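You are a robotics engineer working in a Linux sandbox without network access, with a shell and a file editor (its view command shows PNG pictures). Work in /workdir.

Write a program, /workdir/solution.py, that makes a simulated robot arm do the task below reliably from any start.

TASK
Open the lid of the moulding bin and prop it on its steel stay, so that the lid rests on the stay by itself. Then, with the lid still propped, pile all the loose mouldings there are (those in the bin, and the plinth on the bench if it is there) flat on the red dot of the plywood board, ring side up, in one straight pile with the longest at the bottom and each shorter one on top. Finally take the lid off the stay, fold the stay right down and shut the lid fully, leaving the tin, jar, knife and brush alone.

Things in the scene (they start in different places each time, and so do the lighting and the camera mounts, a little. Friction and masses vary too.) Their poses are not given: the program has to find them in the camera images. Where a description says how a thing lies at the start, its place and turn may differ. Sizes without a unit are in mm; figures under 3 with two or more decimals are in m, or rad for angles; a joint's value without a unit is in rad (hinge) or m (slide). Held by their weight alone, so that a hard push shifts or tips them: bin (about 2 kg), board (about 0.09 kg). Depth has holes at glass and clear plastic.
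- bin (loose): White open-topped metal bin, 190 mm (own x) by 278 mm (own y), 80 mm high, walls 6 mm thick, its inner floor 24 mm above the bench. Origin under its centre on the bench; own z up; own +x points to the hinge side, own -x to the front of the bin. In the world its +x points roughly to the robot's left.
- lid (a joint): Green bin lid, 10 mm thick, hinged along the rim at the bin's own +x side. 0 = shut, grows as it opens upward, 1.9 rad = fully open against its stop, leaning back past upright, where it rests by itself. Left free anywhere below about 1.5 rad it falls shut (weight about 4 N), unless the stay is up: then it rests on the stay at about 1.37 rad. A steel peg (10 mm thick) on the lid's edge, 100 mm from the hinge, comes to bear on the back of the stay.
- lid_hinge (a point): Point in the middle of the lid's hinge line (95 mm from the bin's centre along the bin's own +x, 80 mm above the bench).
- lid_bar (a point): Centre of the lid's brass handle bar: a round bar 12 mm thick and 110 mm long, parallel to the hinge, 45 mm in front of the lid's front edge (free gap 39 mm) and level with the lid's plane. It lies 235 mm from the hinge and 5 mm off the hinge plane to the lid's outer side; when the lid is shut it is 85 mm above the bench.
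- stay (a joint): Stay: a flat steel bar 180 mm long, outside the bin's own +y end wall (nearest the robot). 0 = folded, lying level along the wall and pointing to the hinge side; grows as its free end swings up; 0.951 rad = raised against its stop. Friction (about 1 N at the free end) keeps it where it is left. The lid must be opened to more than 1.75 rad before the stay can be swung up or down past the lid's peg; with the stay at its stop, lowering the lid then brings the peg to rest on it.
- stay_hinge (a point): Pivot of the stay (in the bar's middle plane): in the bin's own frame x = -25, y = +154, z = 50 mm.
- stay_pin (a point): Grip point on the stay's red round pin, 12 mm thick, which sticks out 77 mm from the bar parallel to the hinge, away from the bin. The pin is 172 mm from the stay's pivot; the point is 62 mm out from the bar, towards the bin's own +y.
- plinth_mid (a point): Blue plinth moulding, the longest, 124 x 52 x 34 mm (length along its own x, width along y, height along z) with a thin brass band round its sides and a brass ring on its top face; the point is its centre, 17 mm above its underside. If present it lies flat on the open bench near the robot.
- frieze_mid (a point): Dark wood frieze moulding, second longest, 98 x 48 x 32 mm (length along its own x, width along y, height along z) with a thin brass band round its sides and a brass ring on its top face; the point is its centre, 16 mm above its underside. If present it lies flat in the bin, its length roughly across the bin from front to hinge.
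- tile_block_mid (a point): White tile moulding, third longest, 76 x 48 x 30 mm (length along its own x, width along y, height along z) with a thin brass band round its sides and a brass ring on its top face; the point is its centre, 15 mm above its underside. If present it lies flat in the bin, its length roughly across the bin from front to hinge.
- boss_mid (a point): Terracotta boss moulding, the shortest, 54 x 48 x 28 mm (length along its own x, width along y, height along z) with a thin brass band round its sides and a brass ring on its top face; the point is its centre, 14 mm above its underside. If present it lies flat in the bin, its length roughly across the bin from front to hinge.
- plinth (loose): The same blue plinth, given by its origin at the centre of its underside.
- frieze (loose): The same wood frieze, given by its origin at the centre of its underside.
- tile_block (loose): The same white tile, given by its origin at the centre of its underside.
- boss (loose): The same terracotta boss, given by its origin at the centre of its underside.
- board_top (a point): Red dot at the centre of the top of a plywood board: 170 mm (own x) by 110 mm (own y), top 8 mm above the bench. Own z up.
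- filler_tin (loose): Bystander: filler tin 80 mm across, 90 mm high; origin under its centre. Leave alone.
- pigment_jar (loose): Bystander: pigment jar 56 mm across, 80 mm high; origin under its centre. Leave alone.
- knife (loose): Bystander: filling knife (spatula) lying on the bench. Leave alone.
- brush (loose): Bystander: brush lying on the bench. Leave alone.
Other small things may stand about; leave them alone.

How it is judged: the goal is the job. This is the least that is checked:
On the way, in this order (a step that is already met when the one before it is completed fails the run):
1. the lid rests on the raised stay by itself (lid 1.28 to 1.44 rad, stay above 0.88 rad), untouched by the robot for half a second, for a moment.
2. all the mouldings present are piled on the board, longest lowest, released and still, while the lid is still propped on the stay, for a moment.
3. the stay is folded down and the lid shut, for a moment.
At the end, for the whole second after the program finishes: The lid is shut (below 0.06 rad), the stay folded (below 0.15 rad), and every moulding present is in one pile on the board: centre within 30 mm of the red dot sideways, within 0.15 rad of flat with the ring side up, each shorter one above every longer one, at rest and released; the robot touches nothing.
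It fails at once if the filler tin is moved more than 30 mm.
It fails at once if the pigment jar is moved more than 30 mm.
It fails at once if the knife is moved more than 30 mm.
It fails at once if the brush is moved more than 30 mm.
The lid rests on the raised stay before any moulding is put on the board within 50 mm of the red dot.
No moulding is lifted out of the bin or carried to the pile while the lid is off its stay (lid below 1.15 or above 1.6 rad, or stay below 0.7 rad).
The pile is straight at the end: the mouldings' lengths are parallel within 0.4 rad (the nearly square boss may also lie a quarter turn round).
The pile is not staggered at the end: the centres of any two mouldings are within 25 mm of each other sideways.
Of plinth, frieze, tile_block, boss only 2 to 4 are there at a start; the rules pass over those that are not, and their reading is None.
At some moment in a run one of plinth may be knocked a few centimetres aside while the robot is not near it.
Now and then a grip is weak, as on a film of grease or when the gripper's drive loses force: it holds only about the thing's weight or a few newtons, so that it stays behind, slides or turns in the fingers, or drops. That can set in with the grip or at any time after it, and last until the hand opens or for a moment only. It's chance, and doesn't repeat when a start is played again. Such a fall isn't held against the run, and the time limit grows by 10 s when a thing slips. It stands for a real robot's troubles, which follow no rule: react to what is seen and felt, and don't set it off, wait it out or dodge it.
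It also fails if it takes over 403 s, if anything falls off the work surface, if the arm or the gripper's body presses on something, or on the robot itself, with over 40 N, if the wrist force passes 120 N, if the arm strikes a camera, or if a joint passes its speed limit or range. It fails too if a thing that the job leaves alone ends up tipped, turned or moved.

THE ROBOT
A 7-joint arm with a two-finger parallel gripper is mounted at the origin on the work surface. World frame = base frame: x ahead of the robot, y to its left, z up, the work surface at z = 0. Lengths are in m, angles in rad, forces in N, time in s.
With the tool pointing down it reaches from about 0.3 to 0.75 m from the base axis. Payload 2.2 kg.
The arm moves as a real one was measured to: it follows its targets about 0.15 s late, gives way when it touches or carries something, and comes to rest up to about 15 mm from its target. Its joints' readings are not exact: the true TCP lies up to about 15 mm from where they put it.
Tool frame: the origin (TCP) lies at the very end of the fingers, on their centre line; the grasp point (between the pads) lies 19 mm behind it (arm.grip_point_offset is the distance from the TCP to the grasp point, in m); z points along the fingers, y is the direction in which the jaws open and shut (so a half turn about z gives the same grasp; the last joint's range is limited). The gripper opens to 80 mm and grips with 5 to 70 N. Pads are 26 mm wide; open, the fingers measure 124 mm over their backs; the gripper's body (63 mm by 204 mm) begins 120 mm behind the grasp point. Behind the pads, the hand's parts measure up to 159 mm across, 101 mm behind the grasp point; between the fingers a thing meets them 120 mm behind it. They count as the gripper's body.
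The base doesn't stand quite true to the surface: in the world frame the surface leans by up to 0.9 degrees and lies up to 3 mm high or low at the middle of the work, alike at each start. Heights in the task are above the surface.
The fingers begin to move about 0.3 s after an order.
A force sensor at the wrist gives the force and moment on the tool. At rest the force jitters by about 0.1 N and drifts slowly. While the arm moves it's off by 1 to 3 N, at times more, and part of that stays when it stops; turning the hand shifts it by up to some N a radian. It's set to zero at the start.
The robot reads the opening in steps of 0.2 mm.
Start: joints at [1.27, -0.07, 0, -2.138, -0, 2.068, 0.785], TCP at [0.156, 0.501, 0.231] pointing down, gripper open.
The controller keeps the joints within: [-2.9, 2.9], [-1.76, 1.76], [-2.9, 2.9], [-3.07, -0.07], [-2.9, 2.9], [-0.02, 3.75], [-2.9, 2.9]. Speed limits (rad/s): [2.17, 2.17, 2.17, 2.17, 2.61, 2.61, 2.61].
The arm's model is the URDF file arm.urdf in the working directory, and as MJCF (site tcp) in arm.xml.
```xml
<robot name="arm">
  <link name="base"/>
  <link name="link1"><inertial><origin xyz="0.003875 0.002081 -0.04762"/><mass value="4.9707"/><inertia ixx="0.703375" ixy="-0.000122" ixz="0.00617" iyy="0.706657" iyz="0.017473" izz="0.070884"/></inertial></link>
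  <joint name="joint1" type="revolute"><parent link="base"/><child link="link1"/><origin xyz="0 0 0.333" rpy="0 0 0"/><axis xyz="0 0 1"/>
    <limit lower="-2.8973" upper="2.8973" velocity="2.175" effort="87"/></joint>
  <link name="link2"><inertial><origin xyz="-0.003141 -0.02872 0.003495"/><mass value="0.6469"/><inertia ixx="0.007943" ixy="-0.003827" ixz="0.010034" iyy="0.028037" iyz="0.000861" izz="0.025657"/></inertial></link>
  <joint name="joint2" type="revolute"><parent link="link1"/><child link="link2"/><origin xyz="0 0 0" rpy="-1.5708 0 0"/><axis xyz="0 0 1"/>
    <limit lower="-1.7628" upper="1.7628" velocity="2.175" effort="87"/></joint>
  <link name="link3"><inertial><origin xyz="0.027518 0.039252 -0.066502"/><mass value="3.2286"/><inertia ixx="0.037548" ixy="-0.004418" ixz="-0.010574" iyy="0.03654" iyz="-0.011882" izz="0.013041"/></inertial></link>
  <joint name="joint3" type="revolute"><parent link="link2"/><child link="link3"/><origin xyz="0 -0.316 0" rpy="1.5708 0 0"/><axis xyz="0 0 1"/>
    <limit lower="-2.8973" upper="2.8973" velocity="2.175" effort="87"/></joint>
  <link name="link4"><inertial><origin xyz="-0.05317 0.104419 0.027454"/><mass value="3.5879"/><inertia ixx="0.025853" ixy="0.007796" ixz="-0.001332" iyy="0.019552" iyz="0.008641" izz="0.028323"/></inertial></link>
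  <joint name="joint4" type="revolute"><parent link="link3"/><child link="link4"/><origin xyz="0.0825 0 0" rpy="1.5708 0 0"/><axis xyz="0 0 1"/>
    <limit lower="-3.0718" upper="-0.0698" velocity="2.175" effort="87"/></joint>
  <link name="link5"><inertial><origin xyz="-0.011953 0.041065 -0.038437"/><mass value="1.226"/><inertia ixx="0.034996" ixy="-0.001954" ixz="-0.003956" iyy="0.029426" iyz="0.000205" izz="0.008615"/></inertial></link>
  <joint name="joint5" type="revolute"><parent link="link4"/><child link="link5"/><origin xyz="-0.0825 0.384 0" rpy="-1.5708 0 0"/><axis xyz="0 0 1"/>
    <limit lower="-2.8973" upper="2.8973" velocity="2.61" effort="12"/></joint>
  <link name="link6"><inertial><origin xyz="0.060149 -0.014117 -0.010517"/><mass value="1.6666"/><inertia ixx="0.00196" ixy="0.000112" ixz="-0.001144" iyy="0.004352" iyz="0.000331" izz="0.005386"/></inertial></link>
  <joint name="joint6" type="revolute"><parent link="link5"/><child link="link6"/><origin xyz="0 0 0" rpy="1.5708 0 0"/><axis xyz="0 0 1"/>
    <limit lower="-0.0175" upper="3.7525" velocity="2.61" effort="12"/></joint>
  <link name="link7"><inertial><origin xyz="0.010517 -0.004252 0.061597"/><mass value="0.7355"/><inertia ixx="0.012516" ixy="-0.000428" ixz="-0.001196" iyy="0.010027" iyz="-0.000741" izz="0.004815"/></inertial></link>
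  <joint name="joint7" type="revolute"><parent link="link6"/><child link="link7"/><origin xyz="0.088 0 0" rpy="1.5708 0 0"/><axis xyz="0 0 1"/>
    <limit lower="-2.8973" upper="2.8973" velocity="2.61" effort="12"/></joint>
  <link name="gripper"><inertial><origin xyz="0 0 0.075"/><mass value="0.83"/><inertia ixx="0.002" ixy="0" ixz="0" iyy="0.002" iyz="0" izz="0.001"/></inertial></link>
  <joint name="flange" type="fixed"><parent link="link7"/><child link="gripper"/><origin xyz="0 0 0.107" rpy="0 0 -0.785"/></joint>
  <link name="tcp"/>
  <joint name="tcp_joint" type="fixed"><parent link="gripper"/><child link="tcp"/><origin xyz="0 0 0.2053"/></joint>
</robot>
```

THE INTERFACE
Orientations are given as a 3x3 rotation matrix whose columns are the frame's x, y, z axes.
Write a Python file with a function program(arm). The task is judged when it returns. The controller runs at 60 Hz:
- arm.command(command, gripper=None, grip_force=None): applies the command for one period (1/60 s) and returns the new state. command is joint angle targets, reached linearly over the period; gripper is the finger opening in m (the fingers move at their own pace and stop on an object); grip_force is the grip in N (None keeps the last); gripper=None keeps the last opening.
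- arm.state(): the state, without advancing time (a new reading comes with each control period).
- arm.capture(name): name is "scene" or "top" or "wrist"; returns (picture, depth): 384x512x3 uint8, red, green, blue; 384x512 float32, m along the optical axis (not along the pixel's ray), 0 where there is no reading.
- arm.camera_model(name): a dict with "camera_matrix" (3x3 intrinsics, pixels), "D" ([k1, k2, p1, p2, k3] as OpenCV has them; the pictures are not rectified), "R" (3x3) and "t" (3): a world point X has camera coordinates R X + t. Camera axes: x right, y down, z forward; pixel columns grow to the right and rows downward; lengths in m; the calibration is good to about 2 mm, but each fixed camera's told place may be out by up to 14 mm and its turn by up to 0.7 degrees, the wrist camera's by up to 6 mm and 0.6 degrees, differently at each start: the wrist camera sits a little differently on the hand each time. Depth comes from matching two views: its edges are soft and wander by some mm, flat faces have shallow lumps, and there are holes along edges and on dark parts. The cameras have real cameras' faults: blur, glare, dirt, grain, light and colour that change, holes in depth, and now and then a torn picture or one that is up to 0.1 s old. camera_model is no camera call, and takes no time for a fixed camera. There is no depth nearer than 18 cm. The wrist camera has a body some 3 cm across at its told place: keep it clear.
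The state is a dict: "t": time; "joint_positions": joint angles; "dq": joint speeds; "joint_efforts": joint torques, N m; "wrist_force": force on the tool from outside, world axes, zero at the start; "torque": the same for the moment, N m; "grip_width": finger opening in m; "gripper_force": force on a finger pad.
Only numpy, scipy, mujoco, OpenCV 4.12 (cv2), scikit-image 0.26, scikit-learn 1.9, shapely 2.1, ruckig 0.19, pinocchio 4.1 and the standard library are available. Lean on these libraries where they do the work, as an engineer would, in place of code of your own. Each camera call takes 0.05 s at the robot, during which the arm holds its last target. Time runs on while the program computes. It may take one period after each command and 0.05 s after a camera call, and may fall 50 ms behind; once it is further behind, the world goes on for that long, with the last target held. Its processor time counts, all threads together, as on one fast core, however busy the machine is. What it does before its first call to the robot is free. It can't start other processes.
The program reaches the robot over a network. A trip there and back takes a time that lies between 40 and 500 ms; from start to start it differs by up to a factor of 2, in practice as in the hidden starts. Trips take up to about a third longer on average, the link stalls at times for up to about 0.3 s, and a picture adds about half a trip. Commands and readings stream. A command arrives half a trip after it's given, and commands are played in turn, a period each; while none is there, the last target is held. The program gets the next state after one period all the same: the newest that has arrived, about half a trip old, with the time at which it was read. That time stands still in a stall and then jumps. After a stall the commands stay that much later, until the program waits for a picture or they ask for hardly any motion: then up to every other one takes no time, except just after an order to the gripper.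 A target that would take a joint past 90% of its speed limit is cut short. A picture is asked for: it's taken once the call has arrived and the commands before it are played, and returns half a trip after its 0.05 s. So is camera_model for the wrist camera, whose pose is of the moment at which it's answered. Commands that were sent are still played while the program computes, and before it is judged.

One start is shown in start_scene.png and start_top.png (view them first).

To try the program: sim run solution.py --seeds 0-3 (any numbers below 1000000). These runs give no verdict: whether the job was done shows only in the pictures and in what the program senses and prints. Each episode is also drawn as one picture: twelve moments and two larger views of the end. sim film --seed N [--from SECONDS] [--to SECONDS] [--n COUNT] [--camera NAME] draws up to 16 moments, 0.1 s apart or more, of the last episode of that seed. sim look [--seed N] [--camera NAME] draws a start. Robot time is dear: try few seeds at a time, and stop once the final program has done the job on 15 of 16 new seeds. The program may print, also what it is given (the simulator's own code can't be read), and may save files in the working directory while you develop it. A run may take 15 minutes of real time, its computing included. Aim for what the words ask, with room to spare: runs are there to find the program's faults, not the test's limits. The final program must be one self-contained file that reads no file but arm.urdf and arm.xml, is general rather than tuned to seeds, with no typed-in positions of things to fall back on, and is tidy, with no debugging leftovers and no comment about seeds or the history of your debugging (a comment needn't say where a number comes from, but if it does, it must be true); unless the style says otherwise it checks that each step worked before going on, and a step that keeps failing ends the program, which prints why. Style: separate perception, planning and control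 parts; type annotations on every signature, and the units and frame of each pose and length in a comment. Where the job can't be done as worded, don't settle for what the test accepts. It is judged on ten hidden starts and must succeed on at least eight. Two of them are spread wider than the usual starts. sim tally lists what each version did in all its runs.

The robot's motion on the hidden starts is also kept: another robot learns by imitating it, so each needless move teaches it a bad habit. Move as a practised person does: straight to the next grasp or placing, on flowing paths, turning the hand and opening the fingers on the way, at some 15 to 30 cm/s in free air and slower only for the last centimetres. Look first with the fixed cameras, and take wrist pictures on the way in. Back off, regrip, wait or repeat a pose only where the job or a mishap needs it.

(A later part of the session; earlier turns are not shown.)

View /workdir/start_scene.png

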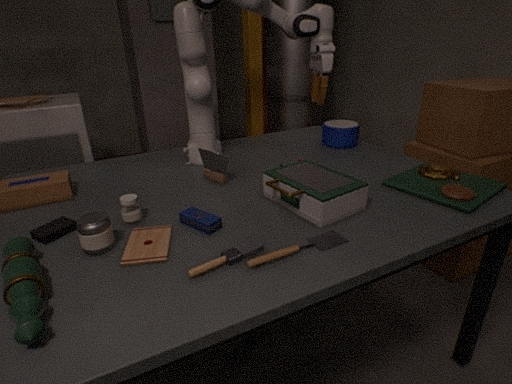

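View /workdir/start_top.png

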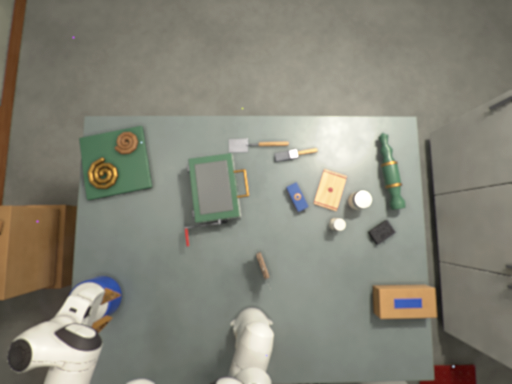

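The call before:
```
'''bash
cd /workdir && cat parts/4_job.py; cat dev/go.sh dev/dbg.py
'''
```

```text

# ----------------------------------------------------------------------------------------
# The job
# ----------------------------------------------------------------------------------------

LID_OPEN = 1.87         # rad, past the lid's balance and just short of its stop
DOT_TOLERANCE = 0.014   # m, of the lowest moulding sideways from the red dot
PILE_TOLERANCE = 0.010  # m, of the others sideways from the lowest
SLIP = 0.009            # m, by which the fingers' width may differ from a held moulding's
ATTEMPTS = 4


class Job:
    """Does the task step by step, looking after each step and repeating one that failed."""

    def __init__(self, arm: Any) -> None:
        self.control = Controller(arm)
        self.cameras = Cameras(arm, self.control)
        self.retreat: list[Leg] = []            # the way out of the last contact; starts the next move
        self.last_look: tuple[Array, View] | None = None
        self.pile: list[str] = []               # the mouldings seen to be in place, lowest first
        self.upset: set[str] = set()            # the mouldings that may have tumbled
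        self.scene = self.survey()

    def run(self) -> None:
        """The whole task. It goes back to the pile if that is found disturbed, or the bin not empty."""
        self.count_mouldings(self.open_lid())
        for _ in range(ATTEMPTS):
            self.prop_lid()
            self.build_pile()
            view = self.open_lid()
            if not self.count_mouldings(view) and self.pile_stands(view) and self.pile_stands(self.shut_bin()):
                self.say("done")
                return
        raise Failure("the pile does not stay complete")

    def say(self, message: str) -> None:
        print(f"{self.control.state['t']:6.1f} s  {message}")

    # ---- moving and looking

    def move(self, goal: Array, opening: float, then: Sequence[Leg] = ()) -> bool:
        """Leave the last contact, go empty-handed to the hand pose `goal` while the fingers go to
        `opening` (m), and on along `then`. False if the hand bumped into something."""
        control, retreat = self.control, self.retreat
        legs = route(retreat[-1].pose if retreat else control.pose, goal, self.scene, finger_points(opening))
        self.retreat, self.last_look = [], None
        control.follow(retreat)
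        control.opening = opening
        if control.follow([*legs, *then]):
            return True
        self.say("the hand bumped into something")
        control.settle()
        self.retreat = [Leg(backed_off(control.pose, 0.05), NEAR, np.inf)]
        return False

    def look(self, pose: Array, opening: float | None = None) -> View:
        """A wrist view from a hand pose."""
        if self.last_look is None or not np.allclose(self.last_look[0], pose, atol=0.03):
            self.move(with_room(pose, self.scene), opening or self.control.opening)
            self.last_look = (pose, self.cameras.wrist())
        return self.last_look[1]

    def survey(self) -> Scene:
        """Find the things with the fixed cameras, and the bin more exactly on the way to its handle."""
        cameras = self.cameras
        for _ in range(ATTEMPTS):
            rough = {name: find_bin(cameras.fixed(name)) for name in ("top", "scene")}
            rough = {name: pose for name, pose in rough.items() if pose is not None}
            if rough:
                break
        else:
            raise Failure("the fixed cameras do not show the bin")
        pose = next(iter(rough.values()))
        self.control.opening = ROD_OPENING
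        self.control.follow([Leg(look_pose(pose.to_world((-0.09, 0, LID_TOP)), pose.yaw - np.pi / 2, 0.075, 0.13, 0.25))])
        for _ in range(ATTEMPTS):
            exact = find_bin(cameras.wrist(), pose)
            if exact is not None:
                break
        else:
            raise Failure("the wrist camera does not show the bin")
        for name, pose in rough.items():
            cameras.correct(name, exact.origin - pose.origin)

        views = [cameras.last(name) for name in ("top", "scene")]
        for _ in range(ATTEMPTS):
            board, score = self.best_of(views, find_board)
            if score > 0.4:
                break
            views = [cameras.fixed(name) for name in ("top", "scene")]
        else:
            raise Failure("the fixed cameras do not show the board")
        plinth, score = self.best_of(views, find_plinth)
        mouldings = {"plinth": plinth} if score > 0.35 else {}
        shut_bin = Box(exact.moved((-0.025, 0.0, 0.045)), (0.25, BIN_SIZE[1] + 0.02, 0.09))
        stay = Box(exact.moved((0.06, 0.19, 0.03)), (0.2, 0.09, 0.06))
        return Scene(exact, board, find_clutter(views, [shut_bin, stay, board, *mouldings.values()]), mouldings)

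    @staticmethod
    def best_of(views: Sequence[View], finder: Callable[[View], tuple[Box, float]]) -> tuple[Box, float]:
        """What `finder` finds in the first view if it is sure of it, else in the best view."""
        first = finder(views[0])
        return first if first[1] > 0.52 else max([first, *map(finder, views[1:])], key=lambda found: found[1])

    def read_bin(self, view: View) -> None:
        """Update the lid's angle from a wrist view, and the bin's pose if it has been shifted."""
        scene = self.scene
        angle = find_lid(view, scene.bin, 0.008)
        if angle is None:
            angle = find_lid(self.cameras.fixed("scene"), scene.bin, 0.015)
        if angle is None:
            raise Failure("no camera shows the lid")
        pose = (find_bin(view, scene.bin) or scene.bin) if angle < 0.2 else track_bin(view, scene.bin)
        ends = [(0.0, side * BIN_SIZE[1] / 2, 0.0) for side in (-1, 1)]
        shift = np.linalg.norm(pose.to_world(ends) - scene.bin.to_world(ends), axis=1).max()
        if shift > 0.006:
            self.say(f"the bin has shifted by {shift * 1000:.0f} mm")
            scene.bin = pose
            angle = find_lid(view, pose, 0.008) or angle
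        rest = min((0.0, LID_PROPPED, LID.travel), key=lambda rest: abs(rest - angle))
        scene.angles[LID] = rest if abs(rest - angle) < 0.09 else angle

    # ---- the lid and the stay

    def swing(self, lever: Lever, target: float) -> bool:
        """Grip a lever, swing it to `target` (rad) and let go. False if it was lost on the way."""
        control, start = self.control, self.scene.angles[lever]
        grasp = plan_rod_grasp(self.scene, lever, (start, target))
        pose, arc = grasp.pose(start), grasp.swing(start, target)
        if not self.move(backed_off(pose, 0.06), ROD_OPENING,
                         [Leg(backed_off(pose, 0.012), NEAR, 12.0), Leg(pose, FINE, 12.0)]):
            return False
        held = ROD_RADIUS < control.grip(15.0) < 3 * ROD_RADIUS and control.follow(arc, ROD_RADIUS)
        if held:
            self.scene.angles[lever] = target
        else:
            self.say(f"lost the {lever.name}")
        control.release(ROD_OPENING)
        self.retreat = [Leg(backed_off(control.pose, 0.06), NEAR)]
        return held

    def inspect_bin(self) -> View:
        """Look at the lid and into the bin from above its near end, between the open lid and the stay."""
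        bin_pose = self.scene.bin
        view = self.look(look_pose(bin_pose.to_world((0.14, 0.0, 0.0)), bin_pose.yaw - np.pi / 2, 0.175, 0.32, 0.35))
        self.read_bin(view)
        return view

    def open_lid(self) -> View:
        """Open the lid fully; the view that shows it so."""
        for _ in range(ATTEMPTS):
            self.swing(LID, LID_OPEN)
            view = self.inspect_bin()
            if self.scene.angles[LID] > 1.78:
                return view
        raise Failure("the lid does not open")

    def set_stay(self, target: float) -> None:
        """Swing the stay to one of its stops, `target` (rad), with the lid open."""
        scene = self.scene
        for _ in range(ATTEMPTS):
            self.swing(STAY, target + (0.025 if target else -0.005))  # a little against the stop
            for distance in (0.12, 0.2):
                angle = find_stay(self.look(backed_off(self.control.pose, distance)), scene.bin)
                if angle is not None:
                    break
            else:
                raise Failure("the wrist camera does not show the stay")
            scene.angles[STAY] = float(np.clip(angle, 0.0, STAY.travel))
            if abs(angle - target) < 0.05:
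                return
        raise Failure("the stay does not reach its stop")

    def prop_lid(self) -> None:
        """Raise the stay and rest the lid on it."""
        scene = self.scene
        for _ in range(ATTEMPTS):
            if scene.angles[LID] < 1.78:
                self.open_lid()
            if scene.angles[STAY] < STAY.travel - 0.05:
                self.set_stay(STAY.travel)
            lowered = self.swing(LID, LID_PROPPED - 0.01)
            if lowered and self.is_propped():
                self.say("the lid rests on the stay")
                return
            scene.angles[STAY] = self.inspect_stay()
            self.inspect_bin()
            if scene.angles[LID] == LID_PROPPED:
                return
        raise Failure("the lid does not rest on the stay")

    def inspect_stay(self) -> float:
        """The stay's angle (rad), seen from above its whole arc."""
        bin_pose = self.scene.bin
        pose = look_pose(bin_pose.to_world(STAY.rod(0.5)), bin_pose.yaw - np.pi / 2, 0.05, 0.17, 0.25)
        angle = find_stay(self.look(pose), bin_pose)
        if angle is None:
            raise Failure("the wrist camera does not show the stay")
        return float(np.clip(angle, 0.0, STAY.travel))

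    def is_propped(self) -> bool:
        """Whether the lid stays on the stay, seen on the way to the first moulding."""
        view = self.look_at(self.order()[len(self.pile)])
        angle = find_lid(view, self.scene.bin, 0.008)
        if angle is None:
            angle = find_lid(self.cameras.fixed("scene"), self.scene.bin, 0.015)
        return angle is not None and abs(angle - LID_PROPPED) < 0.2

    def shut_bin(self) -> View:
        """With the lid open, fold the stay and shut the lid; the view that shows it shut."""
        scene = self.scene
        self.set_stay(0.0)
        for _ in range(ATTEMPTS):
            if self.swing(LID, 0.0):
                pose = look_pose(scene.bin.to_world((-0.12, 0, LID_TOP)), scene.bin.yaw - np.pi / 2, 0.04, 0.11, 0.25)
                view = self.look(pose)
                self.read_bin(view)
            else:
                view = self.inspect_bin()
            if scene.angles[LID] == 0.0:
                self.say("the stay is folded and the lid shut")
                return view
        raise Failure("the lid does not shut")

    # ---- the mouldings

    def order(self) -> list[str]:
        """The mouldings that are present, longest first."""
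        return [name for name in MOULDINGS if name in self.scene.mouldings]

    def pile_height(self, layers: int) -> float:
        """Height (m) of the top of the pile's lowest `layers`."""
        return BOARD_SIZE[2] + sum(MOULDINGS[name][2] for name in self.order()[:layers])

    def detect(self, view: View, region: Box) -> dict[str, Box]:
        """The mouldings in a region of a wrist view."""
        supports = [0.0, BIN_FLOOR, *(self.pile_height(layers) for layers in range(len(self.pile) + 1))]
        return find_mouldings(view, region, self.scene.fixtures(), supports)

    def count_mouldings(self, view: View) -> bool:
        """Note the mouldings that a view of the open bin shows, and whether there are any. Looks
        again from nearer if part of the bin is not accounted for."""
        scene = self.scene
        inside = Box(scene.bin.moved((0, 0, 0.05)), np.subtract(BIN_SIZE, (0.012, 0.012, 0.03)))
        found = self.detect(view, inside)
        for across in (0.0, -0.08, 0.04):  # m, bin x
            if not holds_more(view, scene.bin, found.values()):
                break
            view = self.look(look_pose(scene.bin.to_world((across, 0, 0)), scene.bin.yaw - np.pi / 2, 0.14, 0.25, 0.35))
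            found.update(self.detect(view, inside))
        scene.mouldings.update(found)
        if not scene.mouldings:
            raise Failure("no mouldings are to be seen")
        del self.pile[min((self.order().index(name) for name in found), default=len(self.pile)):]
        self.say("in the bin: " + (", ".join(found) or "nothing"))
        return bool(found)

    def look_at(self, name: str) -> View:
        """A wrist view of a moulding's last known place, from the way in to grasp it."""
        scene = self.scene
        box, yaw = scene.mouldings[name], scene.bin.yaw - np.pi / 2
        if scene.in_bin(box.centre):
            pose = look_pose(box.centre - 0.05 * scene.bin.axes[:, 0], yaw, box.size[0] / 2, 0.125, 0.1)
            return self.look(pose, box.size[1] + 0.008)
        if quarter_turns(box) == 0:
            yaw += wrap(box.frame.yaw - yaw, np.pi)
        return self.look(look_pose(box.centre, yaw, box.size[0] / 2, 0.11 + box.rise, 0.2), box.size[1] + 0.022)

    def update_board(self, view: View) -> None:
        """Update the board's pose if a wrist view shows enough of it."""
        board, score = find_board(view, self.scene.board)
        if score > 0.5 or (score > 0.25 and np.linalg.norm(board.centre - self.scene.board.centre) < 0.015):
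            self.scene.board = board

    def spot(self, view: View, name: str, reach: float) -> bool:
        """Update a moulding, and the board, from a wrist view of what lies within `reach` (m) of
        the moulding's last place. False if it is not there."""
        scene = self.scene
        self.update_board(view)
        found = self.detect(view, Box(view.level(scene.mouldings[name].centre), (2 * reach, 2 * reach, 0.4)))
        if name in found:
            scene.mouldings[name] = found[name]
        return name in found

    def locate(self, name: str) -> View:
        """Find a moulding where it was last, or wherever it has fallen; the close view that shows it."""
        scene = self.scene
        last, yaw = scene.mouldings[name].centre, scene.bin.yaw - np.pi / 2
        view = self.look_at(name)
        if self.spot(view, name, 0.14):
            return view
        wide = [last, scene.board.centre, scene.bin.to_world((-0.1, 0, 0)),
                last - 0.17 * heading(yaw), last + 0.14 * heading(yaw)]
        for target in wide:
            if self.spot(self.look(look_pose(target * (1, 1, 0), yaw, 0.13, 0.27, 0.3)), name, 0.6):
                view = self.look_at(name)
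                if self.spot(view, name, 0.14):
                    return view
        raise Failure(f"the {name} is nowhere to be seen")

    def find_ring(self, name: str, view: View) -> None:
        """Settle which of a fallen moulding's two large faces has the ring."""
        box = self.scene.mouldings[name]
        facing = box.frame.axes[:, 2]
        if abs(facing[2]) < 0.6:  # those faces stand upright: look at the one nearer the robot
            yaw = np.arctan2(box.centre[1], box.centre[0])
            yaw += wrap(np.arctan2(facing[1], facing[0]) - yaw, np.pi)
            view = self.look(look_pose(box.centre, yaw, 0.14, 0.09 + box.rise, 0.55))
        if facing @ (view.camera.origin - box.centre) < 0:
            box = Box(box.frame.moved(turn=np.pi, axis="x"), box.size)
        if ring_contrast(view, box) < 0.07:
            box = Box(box.frame.moved(turn=np.pi, axis="x"), box.size)
        self.scene.mouldings[name] = box

    def pick_up(self, name: str, grasp: Grasp) -> bool:
        """Shut the fingers on a moulding; it is lifted as the next move begins. False if they miss."""
        near = backed_off(grasp.pose, 0.022)
        if not self.move(grasp.clear, grasp.opening, [Leg(near, NEAR, 12.0), Leg(grasp.pose, FINE, 12.0)]):
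            return False
        self.retreat = [Leg(near, NEAR), Leg(grasp.clear, NEAR)]
        if abs(self.control.grip(40.0) - grasp.width) < SLIP:
            return True
        self.say(f"the fingers missed the {name}")
        self.control.release(grasp.opening)
        return False

    def carry(self, name: str, grasp: Grasp, goal: Array, down: Sequence[Leg] = ()) -> bool:
        """Carry a moulding to the hand pose `goal`, and on `down` until it touches. False if it is lost."""
        control, scene, least = self.control, self.scene, grasp.width - SLIP
        start = self.retreat[-1].pose if self.retreat else control.pose
        legs, self.retreat = [*self.retreat, *route(start, goal, scene, grasp.tips(), name)], []
        arrived = control.follow(legs, least)
        if arrived and not all(control.follow([leg], least) for leg in down):
            self.upset.add(name)
        if arrived and control.width > least:
            return True
        self.say(f"lost the {name}")
        self.upset.add(name)
        hand = control.tool().origin
        if np.linalg.norm((hand - grasp.pose[:3])[:2]) > 0.04:  # it fell on the way
            below = scene.bin.to_world(scene.bin.to_own(hand) * (1, 1, 0)) + 0.03 * UP
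            scene.mouldings[name] = Box(Frame(below, scene.mouldings[name].frame.axes), grasp.held.size)
        if control.width > least:  # it has bumped into something
            self.let_go(grasp)
        else:
            control.opening = grasp.opening
            control.settle()
        return False

    def let_go(self, grasp: Grasp) -> None:
        self.control.release(grasp.width + RELEASE_PLAY)
        self.retreat = [Leg(backed_off(self.control.pose, 0.04), NEAR)]

    def put_down(self, name: str, grasp: Grasp, place: Frame) -> bool:
        """Put a held moulding down with its own frame at `place`. False if it is lost on the way."""
        pose = shifted(grasp.placing(place), 0.001 * UP)  # the arm sags under the load
        if not self.carry(name, grasp, shifted(pose, 0.04 * UP),
                          [Leg(shifted(pose, 0.016 * UP), NEAR, 12.0), Leg(pose, FINE, 7.0)]):
            return False
        self.let_go(grasp)
        self.scene.mouldings[name] = Box(place, grasp.held.size)
        return True

    def pile_places(self, name: str) -> list[Place]:
        """Where the next moulding belongs: the first on the dot, best along the board; the others on the first."""
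        scene, size = self.scene, MOULDINGS[name]
        base, turns = scene.board.frame, (0.0, 0.4, -0.4, 0.8, -0.8)
        if self.pile:
            lowest = scene.mouldings[self.pile[0]]
            base = base.moved(base.to_own(lowest.centre) * (1, 1, 0), lowest.frame.yaw - base.yaw)
            turns = (0.0, np.pi / 2) if name == "boss" else (0.0,)
        rise = self.pile_height(len(self.pile)) + (size[2] - BOARD_SIZE[2]) / 2
        return [(base.moved((0, 0, rise), turn + half), 0.008 * abs(turn)) for turn in turns for half in (0.0, np.pi)]

    def fits_pile(self, name: str) -> bool:
        """Whether a moulding, as just seen, already lies flat and straight on top of the pile."""
        scene, layer = self.scene, len(self.pile)
        box, base = scene.mouldings[name], scene.mouldings[self.pile[0]] if layer else scene.board
        height = scene.board.frame.to_own(box.centre)[2] + (BOARD_SIZE[2] - box.size[2]) / 2
        aside = np.linalg.norm((box.centre - base.centre)[:2])
        turn = wrap(box.frame.yaw - base.frame.yaw, np.pi / 2 if name == "boss" else np.pi) if layer else 0.0
        return bool(aside < (PILE_TOLERANCE if layer else DOT_TOLERANCE) and abs(turn) < 0.15
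                    and abs(height - self.pile_height(layer)) < 0.005 and box.frame.axes[2, 2] > 0.996)

    def sound_layers(self, view: View, play: float, area: float) -> int:
        """How many of the pile's layers, from the bottom, a view has no more than `area` (m^2) against."""
        scene = self.scene
        others = scene.fixtures()[2:] + [box for name, box in scene.mouldings.items() if name not in self.pile]
        for layer, name in enumerate(self.pile):
            box = scene.mouldings[name]
            off_dot = np.linalg.norm((box.centre - scene.board.centre)[:2]) > DOT_TOLERANCE + PILE_TOLERANCE * bool(layer)
            if off_dot or misfit(view, box, others, play) > area:
                return layer
        return len(self.pile)

    def check_pile(self, view: View) -> bool:
        """Whether a wrist view shows the pile in order; the layers that are not are struck from it."""
        self.update_board(view)
        sound = self.sound_layers(view, 0.008, 2e-4)
        if sound == len(self.pile):
            return True
        self.say(f"the {self.pile[sound]} does not lie right")
        self.upset.update(self.pile[sound:])
        del self.pile[sound:]
        return False

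    def pile_stands(self, view: View) -> bool:
        """Check the pile from afar, in a wrist view and from the top; from near only if in doubt."""
        if not self.pile or (self.sound_layers(view, 0.012, 4e-4) == len(self.pile)
                             and self.sound_layers(self.cameras.fixed("top"), 0.013, 6e-4) == len(self.pile)):
            return True
        return self.check_pile(self.look_at(self.pile[-1]))

    def stack(self, name: str, grasp: Grasp, place: Frame) -> None:
        """Put a held moulding on the pile, if a last look from beside it shows the pile in order."""
        scene = self.scene
        if self.pile:
            pose = grasp.placing(place)
            beside = shifted(pose, 0.09 * heading(pose[3] + np.pi / 2) - 0.02 * heading(pose[3]) + 0.065 * UP)
            beside[2] = max(beside[2], grasp.clear[2])
            if not self.carry(name, grasp, beside):
                return
            if not self.check_pile(self.cameras.wrist()):
                spare = plan_placing(grasp, spare_places(scene, name), scene.obstacles(name))
                if spare is None:
                    raise Failure(f"there is no room to put the {name} down")
                self.put_down(name, grasp, spare[1])
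                return
        if self.put_down(name, grasp, place) and name not in self.upset:
            self.pile.append(name)
            if len(self.pile) == len(self.order()):
                box = scene.mouldings[name]
                self.check_pile(self.look(look_pose(box.centre, self.control.pose[3], 0.03, 0.11, 0.1)))

    def add_to_pile(self, name: str) -> None:
        """Take a moulding one step towards the pile: onto it, or to a spare place, if it must be
        turned over first or lies in the way of a longer one."""
        scene, due = self.scene, name == self.order()[len(self.pile)]
        view = self.locate(name)
        if name in self.upset:
            self.find_ring(name, view)
        if due and self.fits_pile(name):
            self.pile.append(name)
            return
        if scene.in_bin(scene.mouldings[name].centre) and not self.pile_stands(view):
            return
        yaw, upright = self.control.pose[3], quarter_turns(scene.mouldings[name]) == 0
        if upright:
            self.upset.discard(name)
        plan = plan_transfer(scene, name, yaw, PLAIN_TILTS, self.pile_places(name)) if due and upright else None
        finish = self.put_down if plan is None else self.stack
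        plan = plan or plan_transfer(scene, name, yaw, TURNING_TILTS, spare_places(scene, name))
        if plan is None:
            raise Failure(f"the {name} cannot be grasped where it lies")
        if self.pick_up(name, plan[0]):
            finish(name, *plan)

    def build_pile(self) -> None:
        """Pile the mouldings, first taking off any that lie on the board out of turn."""
        scene, tries = self.scene, dict.fromkeys(MOULDINGS, 0)
        while len(self.pile) < len(self.order()):
            name, *later = self.order()[len(self.pile):]
            for other in later:
                if scene.board.distance(scene.mouldings[other].centre * (1, 1, 0)) < 0.03:
                    name = other
            tries[name] += 1
            if tries[name] > 2 * ATTEMPTS:
                raise Failure(f"the {name} does not get onto the pile")
            self.add_to_pile(name)
        self.say("the pile is complete")


def program(arm: Any) -> None:
    try:
        Job(arm).run()
    except Failure as failure:
        print(f"Giving up: {failure}.")
#!/bin/bash
# usage: go.sh jobfile seeds
cd /workdir; cat parts/[0-4]*.py > solution.py; cat solution.py $1 dev/rec.py > dev_run.py
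sim run dev_run.py --seeds $2 > /tmp/o.txt; cat /tmp/o.txt; cat /tmp/o.txt >> dev/all.log
python3 - <<'P'
import re,os
t=open('/tmp/o.txt').read()
for blk in re.split(r'(?m)^(?=seed \d+:)',t):
    m=re.match(r'seed (\d+):.*?SAVED (\S+)',blk,re.S)
    if m and os.path.exists(m[2]): os.rename(m[2],'data/r%s.pkl'%m[1])
P

_pt=plan_transfer
def plan_transfer(scene,name,yaw,tilts,places):
    r=_pt(scene,name,yaw,tilts,places)
    b=scene.mouldings[name];o=scene.obstacles(name)
    if r:
        g=r[0];p=np.array([g.pose,g.clear])
        print('   grasp',round(REC['c'].state['t'],1) if 'REC' in globals() else '',name,(1000*scene.bin.to_own(b.centre)).round(),'up',b.frame.axes[2].round(2),'ypr',g.pose[3:].round(2),'open',round(g.opening,3),'d',round(-1000*g.held.centre[2]),'arm',(1000*arm_clearance(p,o)).round(),'fing',round(1000*tool_clearance(p,finger_points(g.opening),o)[0]),'over',round(1000*overreach(p).max()),'to',g.placing(r[1]).round(2))
    else: print('   no plan',name,(1000*scene.bin.to_own(b.centre)).round(),b.frame.axes.round(2).tolist())
    return r
_ip=Job.fits_pile
def _ip2(s,name):
    r=_ip(s,name);b=s.scene.mouldings[name]
    if r: print('   piled',name,(1000*s.scene.board.frame.to_own(b.centre)).round(1),round(wrap(b.frame.yaw-s.scene.board.frame.yaw,np.pi),3),r)
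    return r
Job.fits_pile=_ip2
_rc=ring_contrast
def ring_contrast(v,b):
    r=_rc(v,b);print('   ring',round(r,3));return r
_sp=Job.spot
def _sp2(s,v,n,reach):
    a=s.scene.mouldings[n].centre;r=_sp(s,v,n,reach);d=np.linalg.norm((a-s.scene.mouldings[n].centre)[:2])
    if not r or d>0.012: print('   spot',round(s.control.state['t'],1),n,r,'moved',round(1000*d))
    return r
Job.spot=_sp2
_ji=Job.run
def _run(s):
    REC['job']=s;print('   bin',s.scene.bin.origin.round(2),round(s.scene.bin.yaw-np.pi/2,2),'board',(1000*s.scene.bin.to_own(s.scene.board.centre)).round())
    try: _ji(s)
    finally: REC.pop('job');REC['clutter']=[(b.frame.origin,b.frame.axes,b.size) for b in s.scene.clutter]
Job.run=_run
_mf=misfit
def misfit(v,m,ig,play):
    r=_mf(v,m,ig,play);print('      misfit',round(REC['c'].state['t'],1),m.size[0],'top' if v.camera.origin[2]>1 else 'wr',play,round(r*1e6)) if r>1e-4 else 0;return r
```

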